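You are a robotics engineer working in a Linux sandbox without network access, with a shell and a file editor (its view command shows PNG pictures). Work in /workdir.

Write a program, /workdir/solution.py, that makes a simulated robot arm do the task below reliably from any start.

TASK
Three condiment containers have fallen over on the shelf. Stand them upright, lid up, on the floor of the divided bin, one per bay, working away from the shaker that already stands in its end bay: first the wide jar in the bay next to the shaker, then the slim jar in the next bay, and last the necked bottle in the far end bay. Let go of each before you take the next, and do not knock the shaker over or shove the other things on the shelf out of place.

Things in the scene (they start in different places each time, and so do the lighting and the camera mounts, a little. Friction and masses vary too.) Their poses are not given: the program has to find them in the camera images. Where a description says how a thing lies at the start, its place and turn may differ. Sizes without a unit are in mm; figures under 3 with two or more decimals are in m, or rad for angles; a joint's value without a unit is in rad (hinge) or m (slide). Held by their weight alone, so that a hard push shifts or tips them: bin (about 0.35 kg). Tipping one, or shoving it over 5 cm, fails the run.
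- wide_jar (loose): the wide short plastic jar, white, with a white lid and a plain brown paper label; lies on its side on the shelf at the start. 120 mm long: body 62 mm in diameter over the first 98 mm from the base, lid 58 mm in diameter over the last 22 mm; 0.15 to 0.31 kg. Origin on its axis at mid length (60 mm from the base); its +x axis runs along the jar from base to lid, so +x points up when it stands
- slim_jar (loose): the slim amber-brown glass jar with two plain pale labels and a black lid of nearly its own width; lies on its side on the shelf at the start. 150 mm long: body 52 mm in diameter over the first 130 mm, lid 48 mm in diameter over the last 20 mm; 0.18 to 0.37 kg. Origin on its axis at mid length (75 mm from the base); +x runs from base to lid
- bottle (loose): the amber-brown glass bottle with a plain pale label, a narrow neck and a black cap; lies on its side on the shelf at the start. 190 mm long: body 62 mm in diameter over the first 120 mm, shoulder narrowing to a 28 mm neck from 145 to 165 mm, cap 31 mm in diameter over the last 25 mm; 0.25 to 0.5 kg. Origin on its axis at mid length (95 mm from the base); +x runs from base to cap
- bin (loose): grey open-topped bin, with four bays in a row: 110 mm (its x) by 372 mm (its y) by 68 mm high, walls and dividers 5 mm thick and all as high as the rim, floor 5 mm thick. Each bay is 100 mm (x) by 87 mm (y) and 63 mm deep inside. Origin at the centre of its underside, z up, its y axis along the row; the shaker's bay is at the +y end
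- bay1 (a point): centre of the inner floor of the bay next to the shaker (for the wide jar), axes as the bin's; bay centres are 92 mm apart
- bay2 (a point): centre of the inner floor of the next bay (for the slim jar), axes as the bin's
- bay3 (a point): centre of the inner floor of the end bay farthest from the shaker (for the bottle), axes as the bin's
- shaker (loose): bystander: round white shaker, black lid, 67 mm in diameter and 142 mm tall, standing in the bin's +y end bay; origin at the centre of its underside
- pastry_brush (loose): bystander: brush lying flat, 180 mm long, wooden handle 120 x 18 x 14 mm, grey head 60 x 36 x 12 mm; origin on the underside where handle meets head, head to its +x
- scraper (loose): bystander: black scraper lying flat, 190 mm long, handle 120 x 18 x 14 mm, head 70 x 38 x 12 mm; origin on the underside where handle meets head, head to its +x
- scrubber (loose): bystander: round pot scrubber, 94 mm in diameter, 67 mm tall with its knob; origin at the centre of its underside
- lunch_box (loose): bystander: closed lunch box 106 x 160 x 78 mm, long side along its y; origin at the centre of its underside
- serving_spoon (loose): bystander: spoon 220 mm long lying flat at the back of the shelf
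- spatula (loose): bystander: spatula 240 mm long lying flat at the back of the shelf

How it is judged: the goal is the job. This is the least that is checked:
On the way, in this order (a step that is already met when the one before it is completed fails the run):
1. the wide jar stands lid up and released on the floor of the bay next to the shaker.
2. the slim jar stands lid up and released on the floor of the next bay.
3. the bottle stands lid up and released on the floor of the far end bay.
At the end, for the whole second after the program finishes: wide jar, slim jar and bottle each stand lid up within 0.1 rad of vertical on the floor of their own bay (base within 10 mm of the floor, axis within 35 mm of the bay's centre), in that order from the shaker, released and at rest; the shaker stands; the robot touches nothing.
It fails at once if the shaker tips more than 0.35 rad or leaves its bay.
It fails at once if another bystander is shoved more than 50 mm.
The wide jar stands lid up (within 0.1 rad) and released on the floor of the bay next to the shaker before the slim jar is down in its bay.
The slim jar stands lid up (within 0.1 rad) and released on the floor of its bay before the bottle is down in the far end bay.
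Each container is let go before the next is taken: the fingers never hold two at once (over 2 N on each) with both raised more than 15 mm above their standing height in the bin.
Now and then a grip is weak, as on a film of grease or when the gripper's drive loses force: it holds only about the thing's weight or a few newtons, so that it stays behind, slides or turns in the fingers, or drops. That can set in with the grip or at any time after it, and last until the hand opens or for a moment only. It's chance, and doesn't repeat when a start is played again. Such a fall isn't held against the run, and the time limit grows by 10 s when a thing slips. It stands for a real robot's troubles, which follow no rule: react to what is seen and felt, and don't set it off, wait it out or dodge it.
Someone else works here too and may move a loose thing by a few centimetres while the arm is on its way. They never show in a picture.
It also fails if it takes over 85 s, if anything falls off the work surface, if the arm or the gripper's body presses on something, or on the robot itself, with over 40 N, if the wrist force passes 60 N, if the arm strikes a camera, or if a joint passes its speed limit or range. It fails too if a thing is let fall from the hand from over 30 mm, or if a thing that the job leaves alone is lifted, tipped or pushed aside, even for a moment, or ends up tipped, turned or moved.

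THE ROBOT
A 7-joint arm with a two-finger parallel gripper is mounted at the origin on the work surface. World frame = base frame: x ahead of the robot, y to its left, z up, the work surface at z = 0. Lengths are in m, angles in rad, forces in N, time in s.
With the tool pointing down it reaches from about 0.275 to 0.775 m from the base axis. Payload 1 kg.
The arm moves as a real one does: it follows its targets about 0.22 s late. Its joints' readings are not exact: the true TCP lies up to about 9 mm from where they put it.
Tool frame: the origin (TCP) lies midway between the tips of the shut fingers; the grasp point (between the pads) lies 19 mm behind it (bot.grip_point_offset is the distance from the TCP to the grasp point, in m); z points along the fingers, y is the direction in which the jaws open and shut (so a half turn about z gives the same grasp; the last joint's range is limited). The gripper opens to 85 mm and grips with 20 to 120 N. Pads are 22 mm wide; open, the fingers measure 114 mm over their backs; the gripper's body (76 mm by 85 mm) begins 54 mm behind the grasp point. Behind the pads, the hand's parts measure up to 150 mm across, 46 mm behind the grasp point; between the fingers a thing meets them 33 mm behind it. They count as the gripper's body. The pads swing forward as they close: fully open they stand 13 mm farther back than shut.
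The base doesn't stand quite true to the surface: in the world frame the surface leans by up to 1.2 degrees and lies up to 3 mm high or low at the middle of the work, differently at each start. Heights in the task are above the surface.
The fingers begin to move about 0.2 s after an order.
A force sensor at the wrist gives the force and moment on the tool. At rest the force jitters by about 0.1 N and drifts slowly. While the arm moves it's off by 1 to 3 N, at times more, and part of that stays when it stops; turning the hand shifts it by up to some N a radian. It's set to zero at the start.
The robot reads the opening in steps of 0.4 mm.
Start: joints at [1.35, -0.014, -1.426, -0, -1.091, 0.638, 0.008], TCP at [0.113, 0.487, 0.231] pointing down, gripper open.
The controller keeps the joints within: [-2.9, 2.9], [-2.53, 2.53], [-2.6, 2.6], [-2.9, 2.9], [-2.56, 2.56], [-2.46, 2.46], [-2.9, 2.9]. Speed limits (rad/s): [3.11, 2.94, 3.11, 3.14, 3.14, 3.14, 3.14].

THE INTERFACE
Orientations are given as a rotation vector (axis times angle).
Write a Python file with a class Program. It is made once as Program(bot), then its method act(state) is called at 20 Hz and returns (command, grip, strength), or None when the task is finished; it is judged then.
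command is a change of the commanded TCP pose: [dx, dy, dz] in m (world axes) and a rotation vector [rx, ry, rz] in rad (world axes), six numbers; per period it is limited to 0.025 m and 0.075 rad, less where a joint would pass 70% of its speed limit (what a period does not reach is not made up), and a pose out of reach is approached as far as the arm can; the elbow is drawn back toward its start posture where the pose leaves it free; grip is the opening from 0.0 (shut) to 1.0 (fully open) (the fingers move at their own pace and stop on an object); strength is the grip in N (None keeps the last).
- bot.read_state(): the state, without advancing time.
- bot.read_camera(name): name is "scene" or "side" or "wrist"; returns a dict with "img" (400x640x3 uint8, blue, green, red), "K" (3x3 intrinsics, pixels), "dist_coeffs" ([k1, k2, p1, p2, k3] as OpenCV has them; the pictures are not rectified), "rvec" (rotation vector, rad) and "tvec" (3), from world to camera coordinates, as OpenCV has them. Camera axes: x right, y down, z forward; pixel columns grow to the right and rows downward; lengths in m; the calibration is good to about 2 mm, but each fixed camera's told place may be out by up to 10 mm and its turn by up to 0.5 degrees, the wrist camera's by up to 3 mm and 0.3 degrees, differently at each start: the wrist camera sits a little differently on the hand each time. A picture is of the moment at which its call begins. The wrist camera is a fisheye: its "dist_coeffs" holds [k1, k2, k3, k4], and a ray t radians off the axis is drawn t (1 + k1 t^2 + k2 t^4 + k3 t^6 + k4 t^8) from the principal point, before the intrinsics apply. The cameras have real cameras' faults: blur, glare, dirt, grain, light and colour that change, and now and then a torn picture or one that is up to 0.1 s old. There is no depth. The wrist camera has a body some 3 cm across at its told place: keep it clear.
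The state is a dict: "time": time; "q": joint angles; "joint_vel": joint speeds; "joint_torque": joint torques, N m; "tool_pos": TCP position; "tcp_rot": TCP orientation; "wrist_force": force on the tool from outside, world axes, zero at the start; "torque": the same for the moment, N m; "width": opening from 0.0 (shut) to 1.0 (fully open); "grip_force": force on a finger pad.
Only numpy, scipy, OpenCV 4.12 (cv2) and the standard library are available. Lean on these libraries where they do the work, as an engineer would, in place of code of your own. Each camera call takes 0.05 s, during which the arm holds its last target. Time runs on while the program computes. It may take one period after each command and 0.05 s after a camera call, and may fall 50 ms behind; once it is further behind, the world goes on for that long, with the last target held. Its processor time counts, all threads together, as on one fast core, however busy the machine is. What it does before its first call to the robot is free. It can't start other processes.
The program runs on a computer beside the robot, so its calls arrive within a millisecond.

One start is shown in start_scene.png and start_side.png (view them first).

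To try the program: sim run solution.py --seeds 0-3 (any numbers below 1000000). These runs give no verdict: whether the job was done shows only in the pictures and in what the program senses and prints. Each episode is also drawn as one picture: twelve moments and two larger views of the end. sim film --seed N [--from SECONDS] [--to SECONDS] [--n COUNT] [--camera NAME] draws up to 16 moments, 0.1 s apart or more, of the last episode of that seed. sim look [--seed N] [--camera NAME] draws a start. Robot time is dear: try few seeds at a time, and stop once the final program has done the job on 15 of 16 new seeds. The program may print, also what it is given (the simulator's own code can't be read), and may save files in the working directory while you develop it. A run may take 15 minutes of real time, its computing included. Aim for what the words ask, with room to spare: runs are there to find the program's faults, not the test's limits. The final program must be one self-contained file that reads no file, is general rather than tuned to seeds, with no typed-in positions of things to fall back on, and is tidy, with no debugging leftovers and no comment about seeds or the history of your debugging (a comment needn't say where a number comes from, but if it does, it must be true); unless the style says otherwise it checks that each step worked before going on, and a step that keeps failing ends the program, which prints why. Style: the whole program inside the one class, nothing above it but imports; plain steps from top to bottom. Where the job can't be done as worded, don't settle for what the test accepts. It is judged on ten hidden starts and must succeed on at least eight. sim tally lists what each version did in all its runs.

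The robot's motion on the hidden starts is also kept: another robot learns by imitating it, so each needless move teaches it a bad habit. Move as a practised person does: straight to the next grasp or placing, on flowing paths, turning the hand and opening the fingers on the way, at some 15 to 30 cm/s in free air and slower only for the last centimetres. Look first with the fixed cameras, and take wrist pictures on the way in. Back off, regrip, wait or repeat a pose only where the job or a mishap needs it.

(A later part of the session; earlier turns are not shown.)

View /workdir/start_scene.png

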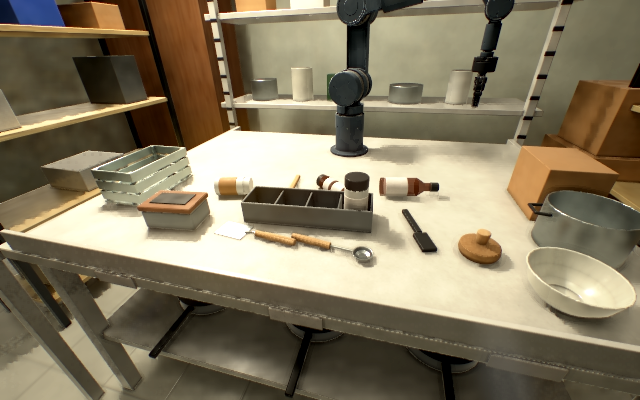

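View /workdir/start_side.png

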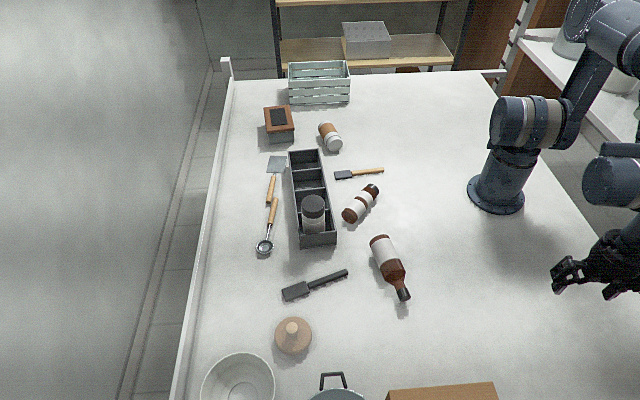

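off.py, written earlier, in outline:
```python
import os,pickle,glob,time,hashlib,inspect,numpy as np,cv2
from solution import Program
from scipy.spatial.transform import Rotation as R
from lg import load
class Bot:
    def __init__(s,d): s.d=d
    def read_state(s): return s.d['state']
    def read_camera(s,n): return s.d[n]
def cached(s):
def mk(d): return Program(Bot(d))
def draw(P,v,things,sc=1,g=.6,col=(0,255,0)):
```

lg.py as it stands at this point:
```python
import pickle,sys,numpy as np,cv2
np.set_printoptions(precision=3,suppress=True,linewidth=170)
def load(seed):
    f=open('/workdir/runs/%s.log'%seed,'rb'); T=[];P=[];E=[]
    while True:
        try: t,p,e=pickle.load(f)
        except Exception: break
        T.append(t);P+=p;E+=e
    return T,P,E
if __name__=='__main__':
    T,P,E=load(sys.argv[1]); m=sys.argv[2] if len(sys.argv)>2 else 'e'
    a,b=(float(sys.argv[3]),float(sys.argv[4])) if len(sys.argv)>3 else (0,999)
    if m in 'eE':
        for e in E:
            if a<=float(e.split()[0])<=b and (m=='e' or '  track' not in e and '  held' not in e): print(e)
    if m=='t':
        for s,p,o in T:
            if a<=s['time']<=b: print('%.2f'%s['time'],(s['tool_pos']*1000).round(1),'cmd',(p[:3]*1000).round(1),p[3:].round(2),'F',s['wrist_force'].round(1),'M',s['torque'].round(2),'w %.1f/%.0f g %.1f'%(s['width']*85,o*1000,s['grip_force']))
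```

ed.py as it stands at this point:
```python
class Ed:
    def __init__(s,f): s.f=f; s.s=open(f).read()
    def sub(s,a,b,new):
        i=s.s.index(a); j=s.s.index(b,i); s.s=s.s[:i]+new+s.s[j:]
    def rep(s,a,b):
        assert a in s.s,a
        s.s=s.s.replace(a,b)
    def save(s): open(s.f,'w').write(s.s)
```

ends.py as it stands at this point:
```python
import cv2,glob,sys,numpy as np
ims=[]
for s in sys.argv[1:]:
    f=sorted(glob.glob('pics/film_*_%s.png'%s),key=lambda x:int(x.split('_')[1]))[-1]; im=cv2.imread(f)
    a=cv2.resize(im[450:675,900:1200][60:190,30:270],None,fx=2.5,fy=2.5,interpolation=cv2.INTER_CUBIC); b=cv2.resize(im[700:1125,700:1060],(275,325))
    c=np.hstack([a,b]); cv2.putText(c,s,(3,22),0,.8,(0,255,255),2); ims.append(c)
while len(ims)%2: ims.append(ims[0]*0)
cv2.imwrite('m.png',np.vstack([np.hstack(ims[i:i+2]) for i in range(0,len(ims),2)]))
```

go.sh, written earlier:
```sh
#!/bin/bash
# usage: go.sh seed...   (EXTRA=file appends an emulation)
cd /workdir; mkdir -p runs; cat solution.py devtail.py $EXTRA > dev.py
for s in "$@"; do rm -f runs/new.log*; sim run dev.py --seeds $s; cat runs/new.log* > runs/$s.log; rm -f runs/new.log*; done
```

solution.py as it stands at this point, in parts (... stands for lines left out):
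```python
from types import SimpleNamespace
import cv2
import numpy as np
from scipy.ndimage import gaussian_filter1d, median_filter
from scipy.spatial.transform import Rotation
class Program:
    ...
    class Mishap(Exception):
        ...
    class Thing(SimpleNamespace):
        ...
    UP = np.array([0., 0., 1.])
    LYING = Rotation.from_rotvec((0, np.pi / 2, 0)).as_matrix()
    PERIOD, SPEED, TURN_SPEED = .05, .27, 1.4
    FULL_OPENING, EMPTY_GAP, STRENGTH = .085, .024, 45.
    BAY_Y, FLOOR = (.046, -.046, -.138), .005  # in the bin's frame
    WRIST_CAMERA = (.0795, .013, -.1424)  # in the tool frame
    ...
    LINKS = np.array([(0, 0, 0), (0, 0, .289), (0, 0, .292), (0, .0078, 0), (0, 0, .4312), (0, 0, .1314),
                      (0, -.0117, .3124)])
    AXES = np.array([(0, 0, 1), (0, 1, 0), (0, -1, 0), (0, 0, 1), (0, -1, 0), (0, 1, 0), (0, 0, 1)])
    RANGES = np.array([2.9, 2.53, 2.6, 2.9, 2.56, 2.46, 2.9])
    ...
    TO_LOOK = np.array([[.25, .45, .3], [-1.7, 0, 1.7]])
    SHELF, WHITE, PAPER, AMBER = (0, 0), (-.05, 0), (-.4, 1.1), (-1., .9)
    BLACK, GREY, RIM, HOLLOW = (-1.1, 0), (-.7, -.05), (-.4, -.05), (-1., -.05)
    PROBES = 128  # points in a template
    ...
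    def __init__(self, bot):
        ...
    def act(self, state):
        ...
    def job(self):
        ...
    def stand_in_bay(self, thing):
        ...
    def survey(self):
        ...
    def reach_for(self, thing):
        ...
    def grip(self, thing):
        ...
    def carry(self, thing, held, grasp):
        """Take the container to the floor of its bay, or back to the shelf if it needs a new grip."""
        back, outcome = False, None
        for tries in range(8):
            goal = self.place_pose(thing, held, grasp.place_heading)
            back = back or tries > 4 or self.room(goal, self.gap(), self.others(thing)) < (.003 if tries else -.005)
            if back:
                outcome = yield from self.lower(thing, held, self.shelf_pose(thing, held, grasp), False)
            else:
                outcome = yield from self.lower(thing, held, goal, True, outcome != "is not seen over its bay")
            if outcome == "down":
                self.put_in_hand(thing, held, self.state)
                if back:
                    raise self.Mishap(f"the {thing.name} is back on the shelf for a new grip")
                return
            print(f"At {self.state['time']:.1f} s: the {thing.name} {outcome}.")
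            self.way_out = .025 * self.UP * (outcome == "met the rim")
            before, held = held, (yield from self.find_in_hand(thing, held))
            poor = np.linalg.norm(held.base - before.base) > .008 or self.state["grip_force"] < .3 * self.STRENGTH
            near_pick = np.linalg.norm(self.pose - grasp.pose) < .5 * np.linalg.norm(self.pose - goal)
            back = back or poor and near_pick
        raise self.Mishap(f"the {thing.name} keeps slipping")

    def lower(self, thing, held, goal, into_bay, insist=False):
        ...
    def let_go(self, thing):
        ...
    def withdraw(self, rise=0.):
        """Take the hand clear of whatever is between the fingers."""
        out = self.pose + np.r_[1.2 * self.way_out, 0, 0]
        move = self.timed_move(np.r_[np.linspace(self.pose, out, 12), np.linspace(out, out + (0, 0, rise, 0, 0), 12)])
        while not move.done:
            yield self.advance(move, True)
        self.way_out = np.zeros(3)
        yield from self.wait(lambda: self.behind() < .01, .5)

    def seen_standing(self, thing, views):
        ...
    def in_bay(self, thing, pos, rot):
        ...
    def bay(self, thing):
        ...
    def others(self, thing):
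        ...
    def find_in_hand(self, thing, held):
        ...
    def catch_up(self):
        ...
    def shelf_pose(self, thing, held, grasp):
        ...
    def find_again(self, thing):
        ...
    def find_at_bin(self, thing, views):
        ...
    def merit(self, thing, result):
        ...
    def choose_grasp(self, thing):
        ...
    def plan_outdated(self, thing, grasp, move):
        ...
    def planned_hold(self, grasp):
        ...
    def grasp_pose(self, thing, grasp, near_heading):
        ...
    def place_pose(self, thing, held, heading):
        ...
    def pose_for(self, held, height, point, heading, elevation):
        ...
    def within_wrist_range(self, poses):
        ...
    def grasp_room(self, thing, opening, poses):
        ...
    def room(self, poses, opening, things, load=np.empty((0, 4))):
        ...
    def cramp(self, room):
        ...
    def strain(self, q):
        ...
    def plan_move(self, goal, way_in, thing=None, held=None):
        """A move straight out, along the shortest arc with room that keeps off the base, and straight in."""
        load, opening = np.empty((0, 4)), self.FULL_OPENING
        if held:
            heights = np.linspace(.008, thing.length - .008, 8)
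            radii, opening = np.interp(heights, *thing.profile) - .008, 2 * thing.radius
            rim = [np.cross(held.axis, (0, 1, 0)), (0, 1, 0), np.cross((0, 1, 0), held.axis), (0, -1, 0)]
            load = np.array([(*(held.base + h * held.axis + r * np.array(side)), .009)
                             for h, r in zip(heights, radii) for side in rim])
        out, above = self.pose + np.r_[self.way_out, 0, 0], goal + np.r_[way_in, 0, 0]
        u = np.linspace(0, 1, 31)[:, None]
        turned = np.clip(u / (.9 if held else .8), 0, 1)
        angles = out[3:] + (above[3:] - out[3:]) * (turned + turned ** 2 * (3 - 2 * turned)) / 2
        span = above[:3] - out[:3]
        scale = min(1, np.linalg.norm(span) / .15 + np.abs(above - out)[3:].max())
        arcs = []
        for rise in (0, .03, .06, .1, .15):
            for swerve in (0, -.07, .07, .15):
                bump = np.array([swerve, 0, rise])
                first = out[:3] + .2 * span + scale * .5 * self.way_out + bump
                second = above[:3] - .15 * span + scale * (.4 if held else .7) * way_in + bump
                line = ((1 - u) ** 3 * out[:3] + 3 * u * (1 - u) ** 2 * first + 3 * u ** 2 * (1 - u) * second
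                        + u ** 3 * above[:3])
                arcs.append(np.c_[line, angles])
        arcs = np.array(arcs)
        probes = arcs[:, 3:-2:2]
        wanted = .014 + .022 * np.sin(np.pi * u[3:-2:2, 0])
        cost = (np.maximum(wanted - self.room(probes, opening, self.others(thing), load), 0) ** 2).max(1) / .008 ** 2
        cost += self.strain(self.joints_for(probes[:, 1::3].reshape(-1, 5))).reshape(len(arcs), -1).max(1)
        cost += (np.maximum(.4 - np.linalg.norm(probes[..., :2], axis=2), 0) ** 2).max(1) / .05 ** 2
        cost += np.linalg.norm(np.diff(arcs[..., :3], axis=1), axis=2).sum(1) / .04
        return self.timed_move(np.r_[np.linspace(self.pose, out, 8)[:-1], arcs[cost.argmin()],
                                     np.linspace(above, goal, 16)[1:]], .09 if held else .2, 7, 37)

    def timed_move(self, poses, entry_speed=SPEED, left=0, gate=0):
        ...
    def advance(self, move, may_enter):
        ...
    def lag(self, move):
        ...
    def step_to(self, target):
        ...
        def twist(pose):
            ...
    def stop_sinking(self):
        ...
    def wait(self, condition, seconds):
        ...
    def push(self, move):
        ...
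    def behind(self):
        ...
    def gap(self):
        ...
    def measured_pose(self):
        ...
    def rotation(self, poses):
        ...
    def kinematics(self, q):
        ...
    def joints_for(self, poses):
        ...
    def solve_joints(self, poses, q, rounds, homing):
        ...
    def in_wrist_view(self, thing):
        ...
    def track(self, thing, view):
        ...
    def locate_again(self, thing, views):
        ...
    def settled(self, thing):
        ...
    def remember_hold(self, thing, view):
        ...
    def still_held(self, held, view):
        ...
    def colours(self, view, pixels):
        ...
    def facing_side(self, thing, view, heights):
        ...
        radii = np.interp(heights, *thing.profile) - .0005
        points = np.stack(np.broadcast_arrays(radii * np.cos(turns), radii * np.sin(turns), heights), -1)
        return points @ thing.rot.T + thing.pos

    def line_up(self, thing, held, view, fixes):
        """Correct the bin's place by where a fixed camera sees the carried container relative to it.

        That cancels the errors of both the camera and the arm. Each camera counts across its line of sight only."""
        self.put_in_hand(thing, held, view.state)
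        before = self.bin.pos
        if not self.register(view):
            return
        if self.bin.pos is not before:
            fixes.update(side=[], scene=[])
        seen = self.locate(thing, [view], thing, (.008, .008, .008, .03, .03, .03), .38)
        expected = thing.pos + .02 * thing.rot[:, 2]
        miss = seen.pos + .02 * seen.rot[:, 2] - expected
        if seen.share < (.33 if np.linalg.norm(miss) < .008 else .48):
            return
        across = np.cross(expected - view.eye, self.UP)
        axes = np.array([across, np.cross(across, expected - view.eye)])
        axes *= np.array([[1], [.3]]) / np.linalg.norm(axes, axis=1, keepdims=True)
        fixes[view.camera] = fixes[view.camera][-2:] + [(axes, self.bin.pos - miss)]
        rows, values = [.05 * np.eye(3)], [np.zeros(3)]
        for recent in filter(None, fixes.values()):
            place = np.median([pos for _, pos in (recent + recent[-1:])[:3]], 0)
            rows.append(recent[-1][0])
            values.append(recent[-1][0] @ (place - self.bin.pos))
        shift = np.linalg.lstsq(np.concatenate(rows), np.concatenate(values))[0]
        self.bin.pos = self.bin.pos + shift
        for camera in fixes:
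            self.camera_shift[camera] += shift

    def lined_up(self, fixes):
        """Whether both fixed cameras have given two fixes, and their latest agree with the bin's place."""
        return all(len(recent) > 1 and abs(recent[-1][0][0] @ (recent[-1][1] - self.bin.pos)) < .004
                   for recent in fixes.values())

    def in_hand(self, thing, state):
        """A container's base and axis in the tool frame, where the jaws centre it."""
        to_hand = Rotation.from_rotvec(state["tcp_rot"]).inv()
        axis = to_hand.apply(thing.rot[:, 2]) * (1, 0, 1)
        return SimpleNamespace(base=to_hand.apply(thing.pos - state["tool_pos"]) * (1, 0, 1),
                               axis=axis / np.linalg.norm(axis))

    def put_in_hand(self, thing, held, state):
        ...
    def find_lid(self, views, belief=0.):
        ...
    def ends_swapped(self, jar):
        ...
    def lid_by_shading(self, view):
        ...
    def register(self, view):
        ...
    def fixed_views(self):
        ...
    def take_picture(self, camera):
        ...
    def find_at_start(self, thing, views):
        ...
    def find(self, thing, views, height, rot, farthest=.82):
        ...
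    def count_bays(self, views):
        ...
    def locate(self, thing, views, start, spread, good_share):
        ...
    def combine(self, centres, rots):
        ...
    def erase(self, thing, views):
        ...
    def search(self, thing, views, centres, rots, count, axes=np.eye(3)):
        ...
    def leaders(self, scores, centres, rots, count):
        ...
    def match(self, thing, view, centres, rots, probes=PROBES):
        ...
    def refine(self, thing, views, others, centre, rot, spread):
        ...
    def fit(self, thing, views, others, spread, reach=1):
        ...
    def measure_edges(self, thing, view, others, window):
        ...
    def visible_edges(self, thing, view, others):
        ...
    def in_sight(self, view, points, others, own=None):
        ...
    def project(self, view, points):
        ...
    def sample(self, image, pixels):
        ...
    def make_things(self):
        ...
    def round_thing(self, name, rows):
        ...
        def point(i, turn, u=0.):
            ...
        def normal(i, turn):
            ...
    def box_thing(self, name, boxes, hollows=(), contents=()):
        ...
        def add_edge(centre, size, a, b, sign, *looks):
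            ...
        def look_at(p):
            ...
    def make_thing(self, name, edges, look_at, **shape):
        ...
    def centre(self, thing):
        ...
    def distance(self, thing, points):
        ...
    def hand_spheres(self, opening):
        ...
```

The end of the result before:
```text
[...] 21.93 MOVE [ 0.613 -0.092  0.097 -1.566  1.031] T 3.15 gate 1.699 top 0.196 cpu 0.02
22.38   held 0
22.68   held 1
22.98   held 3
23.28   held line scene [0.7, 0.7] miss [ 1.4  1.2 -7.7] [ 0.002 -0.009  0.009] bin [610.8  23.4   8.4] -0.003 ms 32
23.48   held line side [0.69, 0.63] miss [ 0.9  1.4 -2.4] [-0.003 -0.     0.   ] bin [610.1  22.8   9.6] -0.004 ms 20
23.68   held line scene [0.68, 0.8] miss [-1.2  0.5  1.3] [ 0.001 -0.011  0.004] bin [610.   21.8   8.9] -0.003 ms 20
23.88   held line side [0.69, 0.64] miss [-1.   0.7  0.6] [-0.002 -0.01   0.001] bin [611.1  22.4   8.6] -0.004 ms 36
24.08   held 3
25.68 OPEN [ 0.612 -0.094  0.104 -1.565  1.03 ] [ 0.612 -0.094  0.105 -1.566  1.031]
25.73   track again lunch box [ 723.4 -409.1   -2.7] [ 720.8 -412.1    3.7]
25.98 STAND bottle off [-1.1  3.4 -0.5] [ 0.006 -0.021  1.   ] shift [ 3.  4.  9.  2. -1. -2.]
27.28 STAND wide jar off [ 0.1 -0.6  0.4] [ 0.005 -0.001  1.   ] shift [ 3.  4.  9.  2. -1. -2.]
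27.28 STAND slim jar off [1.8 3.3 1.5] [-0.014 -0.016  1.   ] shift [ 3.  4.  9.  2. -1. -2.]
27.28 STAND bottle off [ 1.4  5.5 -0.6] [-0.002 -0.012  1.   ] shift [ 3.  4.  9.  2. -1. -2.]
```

```bash
cd /workdir && export OMP_NUM_THREADS=1 OPENBLAS_NUM_THREADS=1 && cat > lu.py <<'E'
from off import *
import sys
from types import SimpleNamespace as NS
# shift the expected pose of the carried container and see whether locate() finds the true one again
res={}
for sd in sys.argv[1:]:
    T,pics,E=load(sd); P=mk({'state':T[0][0]})
    for p in pics:
        if p['cam']=='wrist': continue
        names=[f[0] for f in p['fits']]
        if len(set(names))!=2 or names[0]!='bin': continue
        t=[c for c in P.containers if c.name==names[-1]]
        if not t or p['state']['time']<2: continue
        t=t[0]; f=[x for x in p['fits'] if x[0]==t.name][0]; v=replay(P,p)
        ac=np.cross(f[1]-v.eye,P.UP); ac/=np.linalg.norm(ac)
        for d in (0,.012,-.012,.018,-.018,.026,-.026):
            for good in (.38,.6,1.):
                t.pos,t.rot=f[1]+d*ac,f[2]; t0=time.process_time()
                s=P.locate(t,[v],t,(.008,.008,.008,.03,.03,.03),good); dt=time.process_time()-t0
                b=lambda pos,rot:pos+.02*rot[:,2]
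                miss=b(s.pos,s.rot)-b(t.pos,t.rot); ok=s.share>=(.33 if np.linalg.norm(miss)<.008 else .48)
                err=abs((b(s.pos,s.rot)-b(f[1],f[2]))@ac)
                res.setdefault((p['cam'],abs(d),good),[]).append((ok and err<.005,ok and err>=.005,dt))
for k in sorted(res):
    a=np.array(res[k]); print(k,'n',len(a),'right %.2f wrong %.2f  ms %.0f'%(a[:,0].mean(),a[:,1].mean(),1000*a[:,2].mean()))
E
python lu.py 105 15 & python lu.py 19 20 > b.txt & python lg.py 24 t 23.1 23.9; wait; cat b.txt
```

```text
23.11 [743.3   1.  190.7] cmd [747.8  -1.4 154.5] [-1.56  1.03] F [ 5.3 -0.8 -3.5] M [-1.02  0.07 -0.14] w 49.8/0 g 46.9
23.21 [746.2  -0.7 180.3] cmd [747.9  -1.4 150. ] [-1.56  1.03] F [ 4.9 -0.6 -3.1] M [-1.05  0.07 -0.12] w 49.8/0 g 46.9
23.26 [746.8  -1.  175.1] cmd [747.9  -1.4 145.4] [-1.56  1.03] F [ 4.5 -1.  -3.3] M [-1.05  0.09 -0.1 ] w 49.8/0 g 46.9
23.31 [747.1  -1.2 170. ] cmd [747.9  -1.4 140.9] [-1.56  1.03] F [ 5.  -1.7 -4.9] M [-1.04  0.07 -0.12] w 49.8/0 g 46.9
23.36 [747.2  -1.3 165.1] cmd [747.9  -1.4 136.5] [-1.56  1.03] F [ 3.4 -1.2 -4.4] M [-1.04  0.06 -0.11] w 49.8/0 g 46.9
23.41 [747.1  -1.2 160.8] cmd [747.9  -1.4 160.5] [-1.56  1.03] F [ 1.6 -6.  28.1] M [3.61 0.15 0.26] w 49.8/0 g 48.4
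23.46 [746.8  -0.3 160.2] cmd [747.9  -1.4 160.5] [-1.56  1.03] F [ 0.8 -5.9 41.9] M [5.4  0.07 0.36] w 49.8/0 g 47.4
23.51 [747.3  -0.4 160.3] cmd [747.9  -1.4 160.5] [-1.56  1.03] F [-2.1 -5.2 36.3] M [4.51 0.64 0.8 ] w 49.8/0 g 47.3
23.71 [747.8  -0.7 160.6] cmd [747.9  -1.5 161. ] [-1.56  1.03] F [ 6.  -1.9  9. ] M [ 0.76 -0.33 -0.33] w 49.8/0 g 45.8
23.81 [747.9  -0.7 160.7] cmd [747.9  -1.5 162.3] [-1.56  1.03] F [ 5.9 -1.5  6.7] M [ 0.5  -0.33 -0.35] w 49.8/0 g 45.7
23.86 [747.9  -0.7 160.7] cmd [747.7  -1.5 164.8] [-1.56  1.03] F [ 5.8 -1.6  6. ] M [ 0.41 -0.32 -0.34] w 49.8/0 g 45.6
('scene', 0, 0.38) n 29 right 1.00 wrong 0.00  ms 9
('scene', 0, 0.6) n 29 right 1.00 wrong 0.00  ms 9
('scene', 0, 1.0) n 29 right 1.00 wrong 0.00  ms 37
('scene', 0.012, 0.38) n 58 right 1.00 wrong 0.00  ms 9
('scene', 0.012, 0.6) n 58 right 1.00 wrong 0.00  ms 9
('scene', 0.012, 1.0) n 58 right 1.00 wrong 0.00  ms 37
('scene', 0.018, 0.38) n 58 right 0.62 wrong 0.14  ms 25
('scene', 0.018, 0.6) n 58 right 0.98 wrong 0.00  ms 34
('scene', 0.018, 1.0) n 58 right 0.97 wrong 0.00  ms 36
('scene', 0.026, 0.38) n 58 right 0.93 wrong 0.02  ms 37
('scene', 0.026, 0.6) n 58 right 0.97 wrong 0.00  ms 38
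('scene', 0.026, 1.0) n 58 right 0.93 wrong 0.02  ms 38
('side', 0, 0.38) n 28 right 0.96 wrong 0.00  ms 11
('side', 0, 0.6) n 28 right 0.96 wrong 0.00  ms 25
('side', 0, 1.0) n 28 right 0.96 wrong 0.00  ms 40
('side', 0.012, 0.38) n 56 right 0.52 wrong 0.05  ms 17
('side', 0.012, 0.6) n 56 right 0.54 wrong 0.02  ms 29
('side', 0.012, 1.0) n 56 right 0.57 wrong 0.02  ms 40
('side', 0.018, 0.38) n 56 right 0.30 wrong 0.07  ms 38
('side', 0.018, 0.6) n 56 right 0.29 wrong 0.09  ms 38
('side', 0.018, 1.0) n 56 right 0.27 wrong 0.07  ms 39
('side', 0.026, 0.38) n 56 right 0.27 wrong 0.11  ms 39
('side', 0.026, 0.6) n 56 right 0.27 wrong 0.11  ms 40
('side', 0.026, 1.0) n 56 right 0.29 wrong 0.12  ms 40
('scene', 0, 0.38) n 15 right 1.00 wrong 0.00  ms 10
('scene', 0, 0.6) n 15 right 1.00 wrong 0.00  ms 10
('scene', 0, 1.0) n 15 right 1.00 wrong 0.00  ms 39
('scene', 0.012, 0.38) n 30 right 1.00 wrong 0.00  ms 9
('scene', 0.012, 0.6) n 30 right 1.00 wrong 0.00  ms 10
('scene', 0.012, 1.0) n 30 right 1.00 wrong 0.00  ms 38
('scene', 0.018, 0.38) n 30 right 0.83 wrong 0.13  ms 26
('scene', 0.018, 0.6) n 30 right 0.93 wrong 0.03  ms 31
('scene', 0.018, 1.0) n 30 right 0.97 wrong 0.00  ms 35
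('scene', 0.026, 0.38) n 30 right 0.90 wrong 0.03  ms 34
('scene', 0.026, 0.6) n 30 right 0.97 wrong 0.00  ms 36
('scene', 0.026, 1.0) n 30 right 0.97 wrong 0.00  ms 36
('side', 0, 0.38) n 14 right 1.00 wrong 0.00  ms 10
('side', 0, 0.6) n 14 right 1.00 wrong 0.00  ms 12
('side', 0, 1.0) n 14 right 1.00 wrong 0.00  ms 38
('side', 0.012, 0.38) n 28 right 1.00 wrong 0.00  ms 11
('side', 0.012, 0.6) n 28 right 1.00 wrong 0.00  ms 16
('side', 0.012, 1.0) n 28 right 1.00 wrong 0.00  ms 38
('side', 0.018, 0.38) n 28 right 0.64 wrong 0.00  ms 37
('side', 0.018, 0.6) n 28 right 0.64 wrong 0.11  ms 37
('side', 0.018, 1.0) n 28 right 0.71 wrong 0.00  ms 38
('side', 0.026, 0.38) n 28 right 0.68 wrong 0.11  ms 39
('side', 0.026, 0.6) n 28 right 0.57 wrong 0.07  ms 37
('side', 0.026, 1.0) n 28 right 0.54 wrong 0.14  ms 38
```

```bash
cd /workdir && export OMP_NUM_THREADS=1 OPENBLAS_NUM_THREADS=1 && cat > e15.py <<'E'
from ed import Ed
e=Ed('solution.py')
e.sub('''        seen = self.locate(thing, [view], thing, (.008, .008, .008, .03, .03, .03), .38)''','''    def in_hand(self''','''        seen = self.locate(thing, [view], thing, (.008, .008, .008, .03, .03, .03), .6)
        expected = thing.pos + .02 * thing.rot[:, 2]
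        miss = seen.pos + .02 * seen.rot[:, 2] - expected
        if seen.share < (.35 if np.linalg.norm(miss) < .008 else .52):
            return
        across = np.cross(expected - view.eye, self.UP)
        axes = np.array([across, np.cross(across, expected - view.eye)])
        axes *= np.array([[1], [.3]]) / np.linalg.norm(axes, axis=1, keepdims=True)
        fix = SimpleNamespace(axes=axes, place=self.bin.pos - miss, before=self.bin.pos)
        fixes[view.camera] = fixes[view.camera][-2:] + [fix]
        rows, values = [.05 * np.eye(3)], [np.zeros(3)]
        for recent in filter(None, fixes.values()):
            places = np.array([recent[0].before] + [old.place for old in recent])[-3:]
            rows.append(recent[-1].axes)
            values.append(np.median((places - self.bin.pos) @ recent[-1].axes.T, 0))
        shift = np.linalg.lstsq(np.concatenate(rows), np.concatenate(values))[0]
        self.bin.pos = self.bin.pos + shift
        for camera in fixes:
            self.camera_shift[camera] += shift

    def lined_up(self, fixes):
        """Whether two of each fixed camera's last three fixes agree with the bin's place."""
        return all(sum(abs(fix.axes[0] @ (fix.place - self.bin.pos)) < .0045 for fix in recent) > 1
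                   for recent in fixes.values())

''')
e.rep('''Each camera counts across its line of sight only."""''','''Each camera counts across its line of sight only,
        and with the middle one of three places, since a picture may be old or torn."""''')
e.rep('''            self.way_out = .025 * self.UP * (outcome == "met the rim")
''','''            self.way_out = .02 * self.UP * (outcome == "met the rim")
            if self.way_out.any():
                yield from self.withdraw()
''')
e.rep('.09 if held else .2, 7, 37','.065 if held else .2, 7, 37')
e.rep('''        """Take the hand clear of whatever is between the fingers."""''','''        """Move straight out, and then up by a rise."""''')
e.save()
E
python e15.py; awk 'length>120{print FNR": "length}' solution.py
cat > emu5.py <<'E'

Base2 = Program
class Program(Base2):
    # wide: first scene picture is old; slim: second side+scene are old; bottle: believed bin off by 18 mm along the row
    cnt={}
    def line_up(s,t,h,v,fx):
        k=(t.name,v.camera); s.cnt[k]=s.cnt.get(k,0)+1
        if (k==('wide jar','scene') and s.cnt[k]==1) or (t.name=='slim jar' and s.cnt[k]==2):
            v.state=dict(v.state,tool_pos=v.state['tool_pos']+(.012,.017,0))
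        if k==('bottle','scene') and s.cnt[k]==1:
            d=np.array([0,.018,0]); s.bin.pos=s.bin.pos+d; v.eye=v.eye+d
            for c in ('side','scene'): s.camera_shift[c]+=d
        return Base2.line_up(s,t,h,v,fx)
E
EXTRA=emu5.py ./go.sh 105; python lg.py 105 e | grep -E "held line|OPEN|STAND|GRIPPED" | cut -c1-150
```

```text
seed 105: ran (30.47 s, 1.02 s of it while the program computed)
  peaks (forces smoothed over 0.04 s; joint_speed as a share of its limit): {'wrist_N': 19.37, 'joint_speed': 0.51}; upsets: ['wide_jar was moved 29 mm at 2.5 s']
  printed:
    All three stand in their bays.
seed 105 drawn, picture: /workdir/pics/film_70_105.png
1 run
4.57 GRIPPED 0.06 48.466 [68.9 -0.  33.4] [-0.791  0.    -0.611]
6.82   held line scene [0.71, 0.51, 0.83, 0.53] miss [-21.3  -5.4   0.3] [-0.055 -0.252  0.   ] bin [609.2  32.    0.9] -0.003 ms 76
7.02   held line side [0.61, 0.78] miss [-4.8  7.8 -5.9] [ 0.001 -0.002  0.001] bin [612.2  31.8   3.8] -0.005 ms 32
7.22   held line scene [0.7, 0.82] miss [-2.1  8.6  1.5] [-0.002 -0.005  0.001] bin [6.109e+02 2.420e+01 6.000e-01] -0.004 ms 32
7.42   held line side [0.58, 0.69] miss [-1.8  2.2 -2.3] [ 0.002  0.003 -0.   ] bin [612.9  24.2   3. ] -0.006 ms 32
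7.82   held line scene [0.7, 0.74] miss [-1.6  0.4  1.2] [ 0.     0.001 -0.   ] bin [612.8  23.4   2.2] -0.005 ms 32
8.02   held line side [0.63, 0.73] miss [ 1.9  0.8 -1.5] [-0.003  0.001 -0.   ] bin [612.7  23.4   2.3] -0.003 ms 28
8.22   held line scene [0.68, 0.76] miss [-1.5 -0.2  0.3] [ 0.     0.003 -0.   ] bin [612.7  23.1   2.4] -0.004 ms 36
8.42   held line side [0.63, 0.77] miss [ 1.3  0.2 -1.2] [ 0.002  0.001 -0.   ] bin [611.4  22.9   1.7] -0.002 ms 24
10.07 OPEN [ 0.611  0.085  0.084 -1.566  0.912] [ 0.611  0.085  0.084 -1.566  0.913]
10.37 STAND wide jar off [-0.5 -0.1  0.1] [-0.01   0.007  1.   ] shift [ 4.  4.  1.  3. -0. -9.]
14.47 GRIPPED 0.05 47.585 [82.1  0.  20.2] [-0.904  0.    -0.427]
16.42   held line scene [0.68, 0.68] miss [ 0.2 -0.2  1.2] [-0.002 -0.005  0.003] bin [611.6  23.1   1.3] -0.004 ms 28
16.62   held line side [0.62, 0.65] miss [-1.5 -0.1  0.9] [-0.01  -0.007  0.003] bin [612.5  23.4   1.4] -0.005 ms 28
16.82   held line scene [0.7, 0.67] miss [  1.3 -12.1   5.7] [ 0.    -0.007  0.003] bin [612.5  23.6   1.1] -0.005 ms 24
17.02   held line side [0.65, 0.21, 0.46, 0.54] miss [-24.6 -14.7  -0.5] [ 0.113 -0.063  0.001] bin [613.4  23.9   1.2] -0.006 ms 84
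17.42   held line scene [0.7, 0.77] miss [ 0.9 -0.8  0.7] [-0.002 -0.004  0.   ] bin [613.5  25.    1.3] -0.005 ms 20
17.62   held line side [0.69, 0.72] miss [1.6 1.1 0.1] [-0.002 -0.008  0.   ] bin [613.4  25.    1.3] -0.002 ms 32
17.82   held line scene [0.69, 0.78] miss [1.  0.8 0.5] [-0.    -0.006  0.   ] bin [613.4  25.    1.3] -0.003 ms 20
19.42 OPEN [ 0.623 -0.006  0.092 -2.168  1.131] [ 0.623 -0.007  0.093 -2.168  1.129]
19.72 STAND slim jar off [1.3 1.6 1.9] [-0.028 -0.014  0.999] shift [ 6.  7.  2.  4.  1. -9.]
23.42 GRIPPED 0.06 48.069 [88.4  0.  28.7] [-0.857  0.    -0.515]
24.77   held line scene [0.72, 0.3, 0.64, 0.4] miss [-27.   32.6   0.7] [ 0.362 -0.061 -0.013] bin [615.2  36.3   7.1] -0.004 ms 40
24.97   held line side [0.69, 0.65] miss [ 2.6  4.5 -7.9] [ 0.006  0.007 -0.005] bin [613.9  35.3   8.9] -0.004 ms 16
25.17   held line scene [0.72, 0.72] miss [-3.5  8.6 -1.6] [-0.003 -0.006  0.002] bin [612.9  26.2   7.1] -0.004 ms 36
25.37   held line side [0.7, 0.65] miss [ 1.7  3.2 -2.9] [-0.    -0.008  0.001] bin [612.   25.5   8.7] -0.004 ms 20
25.77   held line scene [0.66, 0.68] miss [-0.   3.1  0.9] [-0.002 -0.009  0.   ] bin [611.9  24.1   8.2] -0.003 ms 16
27.47 OPEN [ 0.612 -0.092  0.104 -1.565  1.03 ] [ 0.612 -0.093  0.105 -1.566  1.03 ]
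27.77 STAND bottle off [-0.1  3.7 -0.5] [ 0.001 -0.011  1.   ] shift [ 4.  6.  9.  3.  0. -3.]
29.07 STAND wide jar off [-1.3 -0.5  0.1] [0.01  0.002 1.   ] shift [ 4.  6.  9.  3.  0. -3.]
29.07 STAND slim jar off [1.8 2.9 1.5] [-0.012 -0.008  1.   ] shift [ 4.  6.  9.  3.  0. -3.]
29.07 STAND bottle off [ 1.7  6.6 -1. ] [-0.001 -0.009  1.   ] shift [ 4.  6.  9.  3.  0. -3.]
```

```bash
cd /workdir && md5sum solution.py && sim run solution.py --seeds 200-203
```

```text
4c6c1aa3bbb44b8839669779464d0d34  solution.py
seed 200: ran (28.97 s, 0.88 s of it while the program computed)
  peaks (forces smoothed over 0.04 s; joint_speed as a share of its limit): {'wrist_N': 25.49, 'joint_speed': 0.48}
  printed:
    All three stand in their bays.
seed 201: ran (30.86 s, 1.16 s of it while the program computed)
  peaks (forces smoothed over 0.04 s; joint_speed as a share of its limit): {'wrist_N': 26.55, 'joint_speed': 0.51}
  printed:
    All three stand in their bays.
seed 202: ran (47.88 s, 2.02 s of it while the program computed)
  peaks (forces smoothed over 0.04 s; joint_speed as a share of its limit): {'wrist_N': 29.11, 'joint_speed': 0.51}
  printed:
    At 5.3 s: the wide jar lies the other way round.
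    At 33.5 s: the bottle slipped.
    At 35.7 s: the bottle is back on the shelf for a new grip.
    All three stand in their bays.
seed 203: ran (32.02 s, 0.33 s of it while the program computed)
  peaks (forces smoothed over 0.04 s; joint_speed as a share of its limit): {'wrist_N': 19.03, 'joint_speed': 0.51}; upsets: ['wide_jar was moved 23 mm at 3.0 s']
  printed:
    All three stand in their bays.
seed 200 drawn, picture: /workdir/pics/film_74_200.png
seed 201 drawn, picture: /workdir/pics/film_74_201.png
seed 202 drawn, picture: /workdir/pics/film_74_202.png
seed 203 drawn, picture: /workdir/pics/film_74_203.png
4 run
```

```bash
cd /workdir && python ends.py 200 201 202 203; sim film --seed 202 --from 3.5 --to 14 --n 16 --camera wrist; sim film --seed 202 --from 32 --to 41 --n 16 --camera wrist
```

View /workdir/pics/film_74_202.png

```text
picture: /workdir/pics/part_5_202.png
picture: /workdir/pics/part_6_202.png
```

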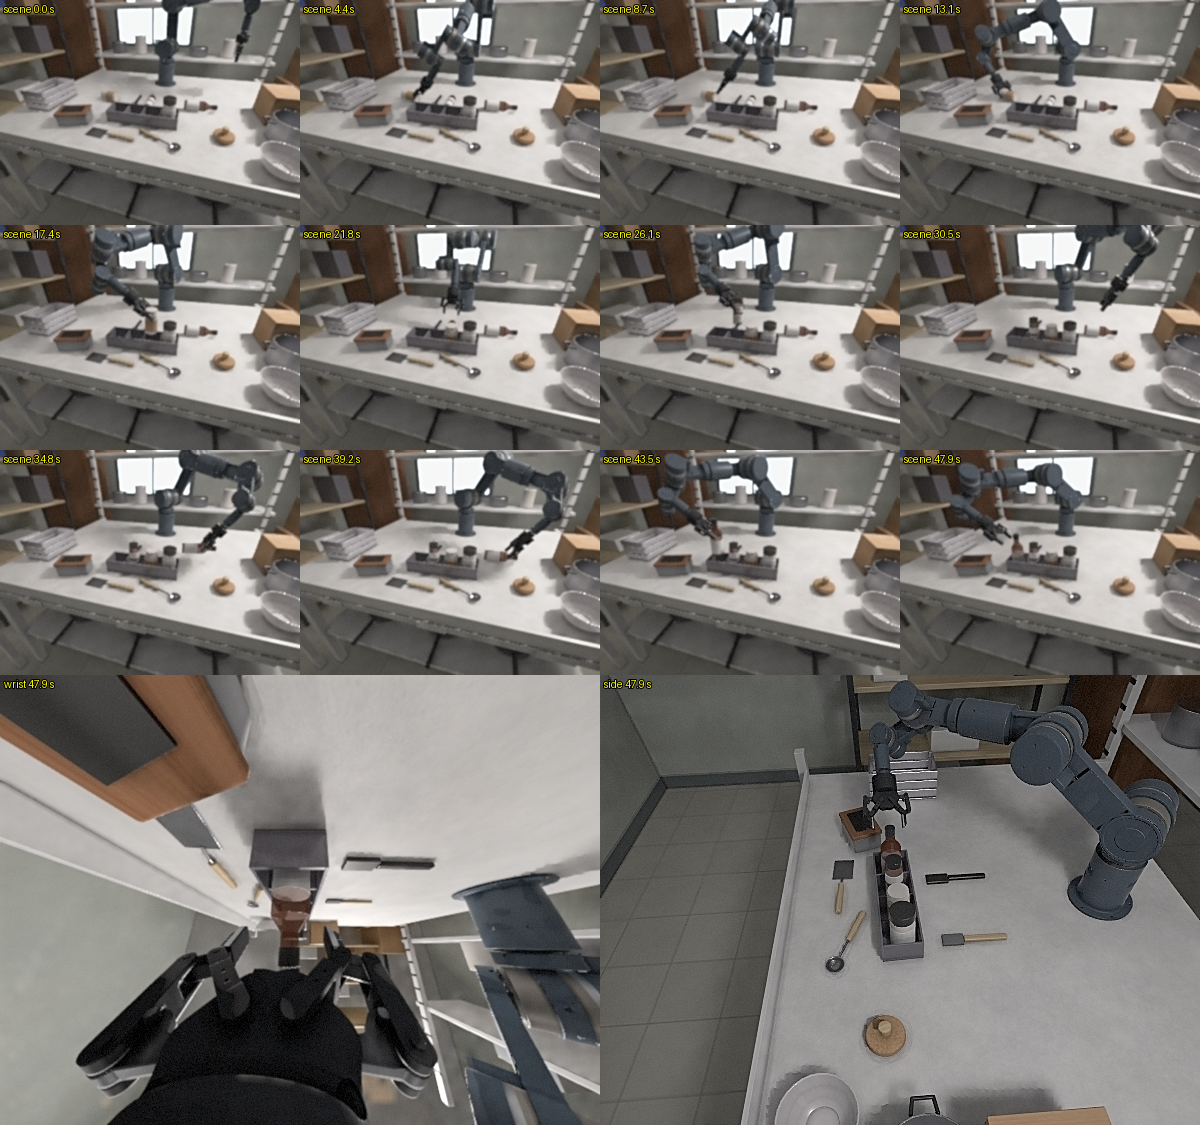

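View /workdir/pics/part_5_202.png

View /workdir/pics/part_6_202.png

View /workdir/m.png

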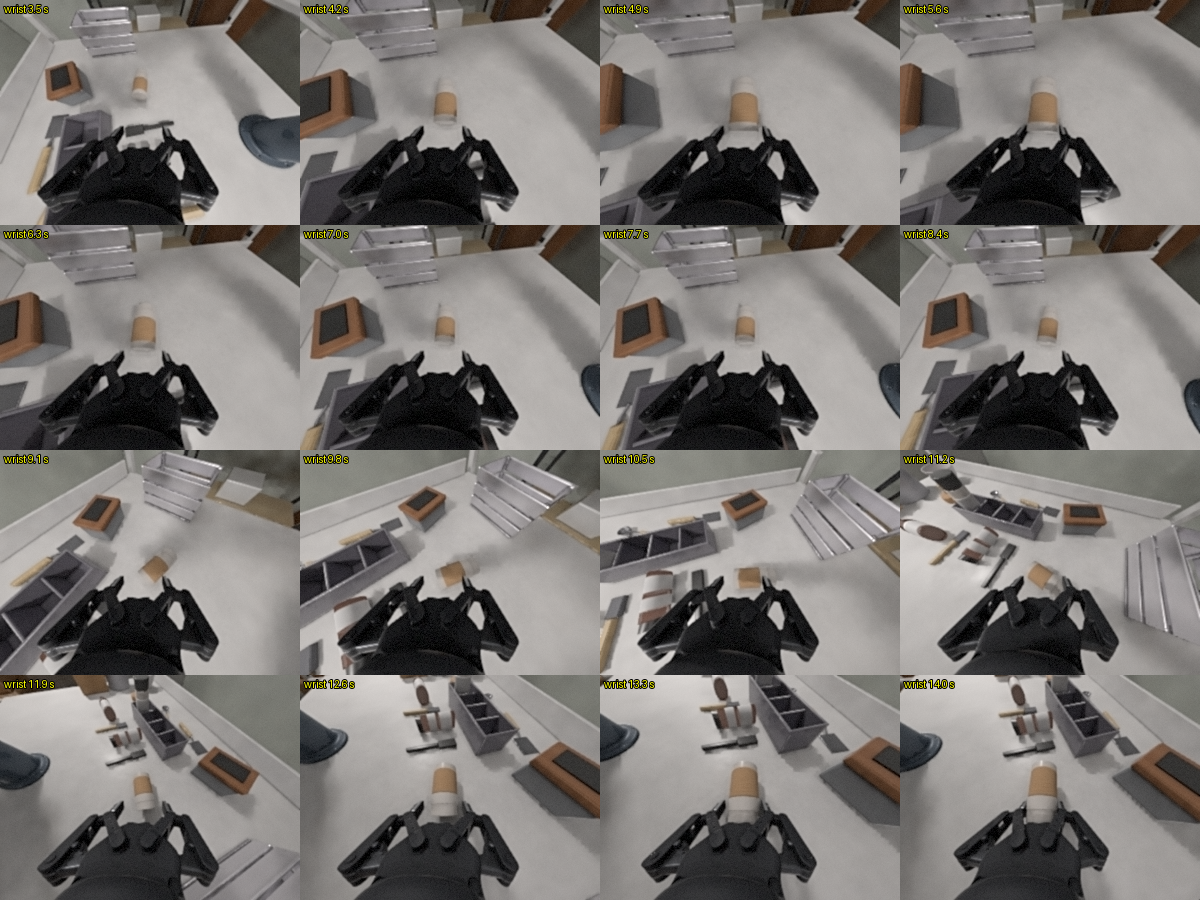

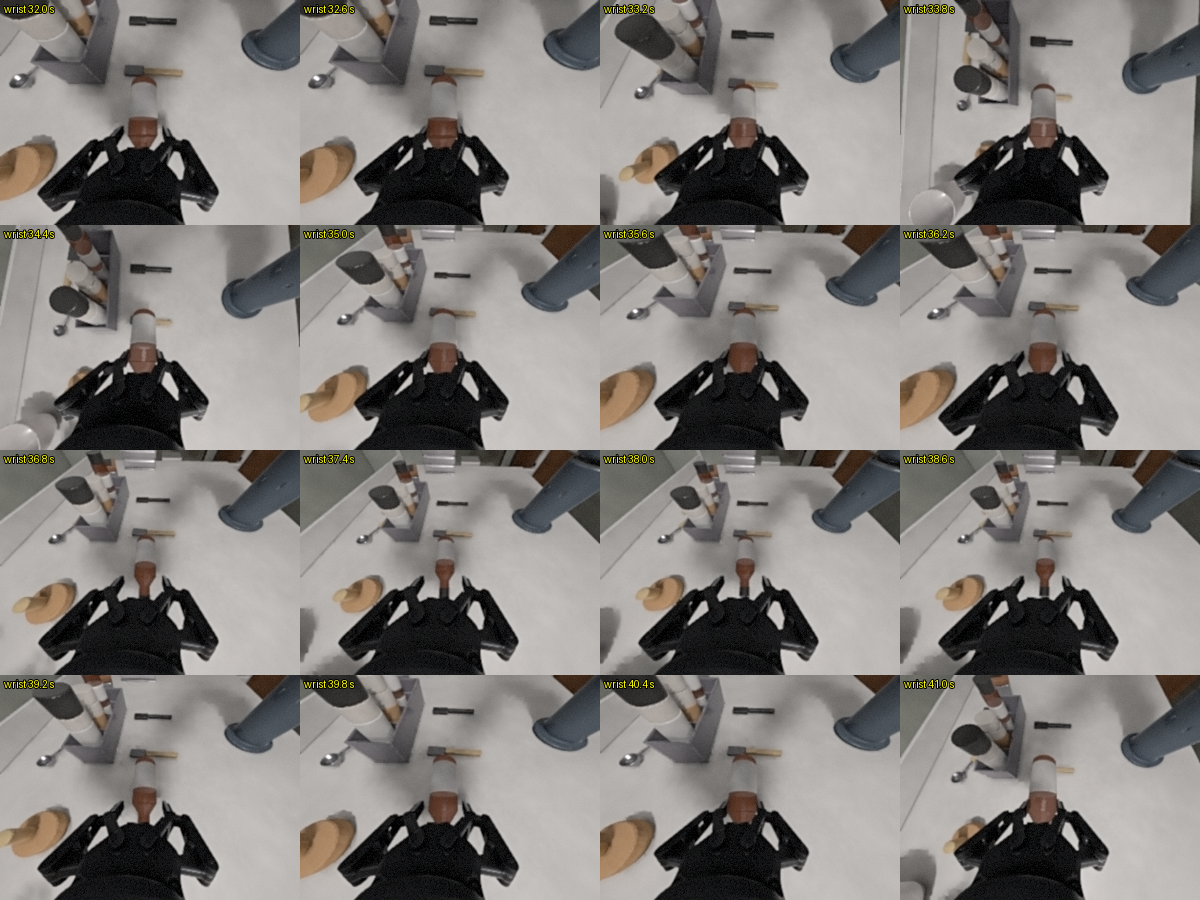

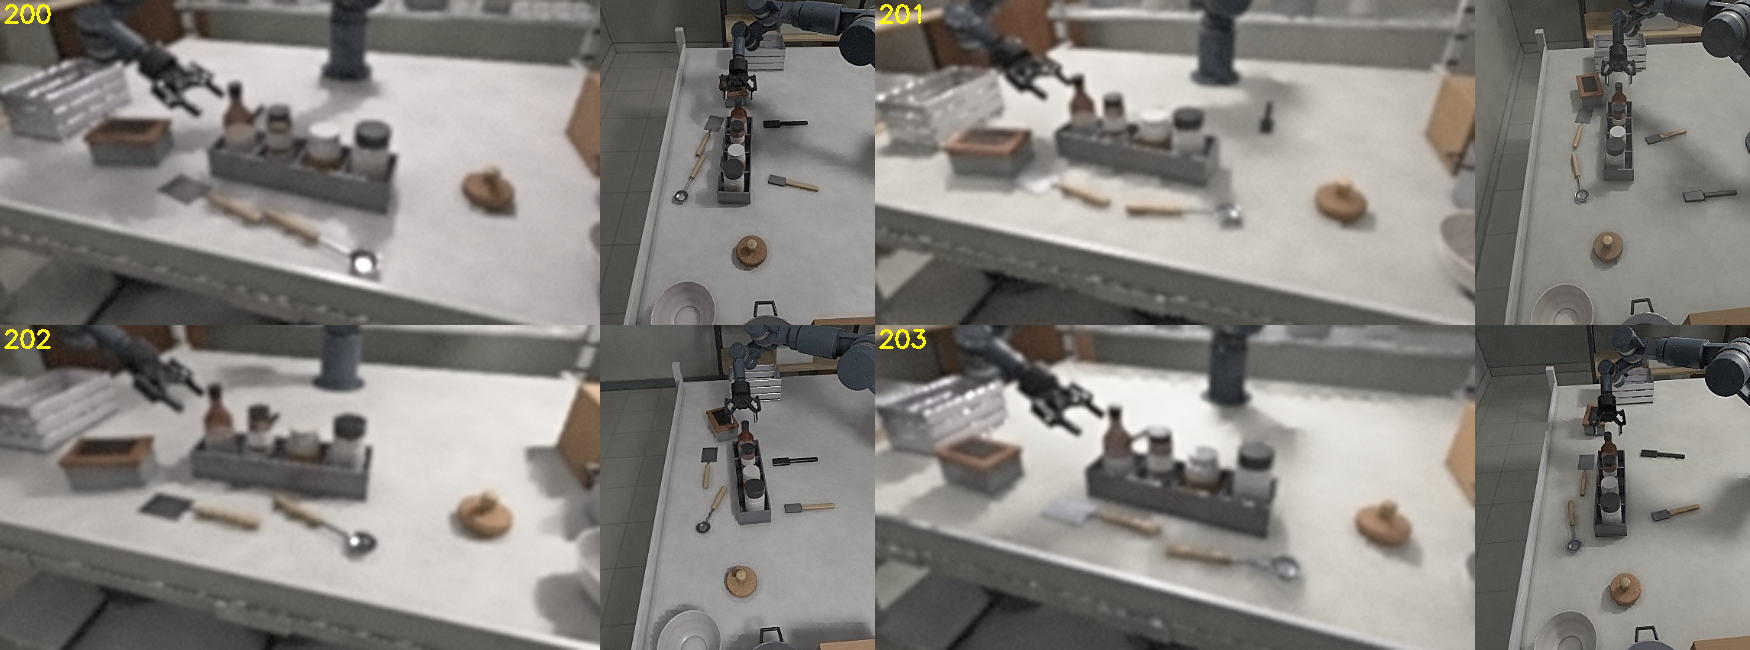

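```bash
cd /workdir && sim run solution.py --seeds 204-207 && sim run solution.py --seeds 208-211; sim tally | tail -1
```

```text
seed 204: ran (29.82 s, 0.57 s of it while the program computed)
  peaks (forces smoothed over 0.04 s; joint_speed as a share of its limit): {'wrist_N': 22.26, 'joint_speed': 0.45}
  printed:
    All three stand in their bays.
seed 205: ran (2.34 s, 0.74 s of it while the program computed)
  peaks (forces smoothed over 0.04 s; joint_speed as a share of its limit): {'wrist_N': 0.06, 'joint_speed': 0.0}
  printed:
    Stopped: the bin is not to be seen.
seed 206: ran (31.18 s, 0.73 s of it while the program computed)
  peaks (forces smoothed over 0.04 s; joint_speed as a share of its limit): {'wrist_N': 24.29, 'joint_speed': 0.54}; upsets: ['wide_jar was moved 22 mm at 2.3 s']
  printed:
    All three stand in their bays.
seed 207: ran (2.72 s, 1.12 s of it while the program computed)
  peaks (forces smoothed over 0.04 s; joint_speed as a share of its limit): {'wrist_N': 0.06, 'joint_speed': 0.0}
  printed:
    Stopped: the bottle is not to be seen.
seed 204 drawn, picture: /workdir/pics/film_78_204.png
seed 206 drawn, picture: /workdir/pics/film_78_206.png
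4 run
seed 208: ran (28.77 s, 0.67 s of it while the program computed)
  peaks (forces smoothed over 0.04 s; joint_speed as a share of its limit): {'wrist_N': 18.18, 'joint_speed': 0.47}
  printed:
    All three stand in their bays.
seed 209: ran (32.37 s, 0.67 s of it while the program computed)
  peaks (forces smoothed over 0.04 s; joint_speed as a share of its limit): {'wrist_N': 13.94, 'joint_speed': 0.51}
  printed:
    All three stand in their bays.
seed 210: ran (31.67 s, 0.68 s of it while the program computed)
  peaks (forces smoothed over 0.04 s; joint_speed as a share of its limit): {'wrist_N': 18.39, 'joint_speed': 0.51}; upsets: ['wide_jar was moved 23 mm at 3.6 s']
  printed:
    All three stand in their bays.
seed 211: ran (30.93 s, 0.63 s of it while the program computed)
  peaks (forces smoothed over 0.04 s; joint_speed as a share of its limit): {'wrist_N': 23.38, 'joint_speed': 0.51}; upsets: ['wide_jar was moved 22 mm at 2.0 s']
  printed:
    All three stand in their bays.
seed 208 drawn, picture: /workdir/pics/film_82_208.png
seed 209 drawn, picture: /workdir/pics/film_82_209.png
seed 210 drawn, picture: /workdir/pics/film_82_210.png
seed 211 drawn, picture: /workdir/pics/film_82_211.png
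4 run
version 19, solution.py as it stands: 12 runs, on seeds 200-211; peak wrist force 29 N, highest fall 0 mm, largest shift of a thing to be left alone 1 mm
```

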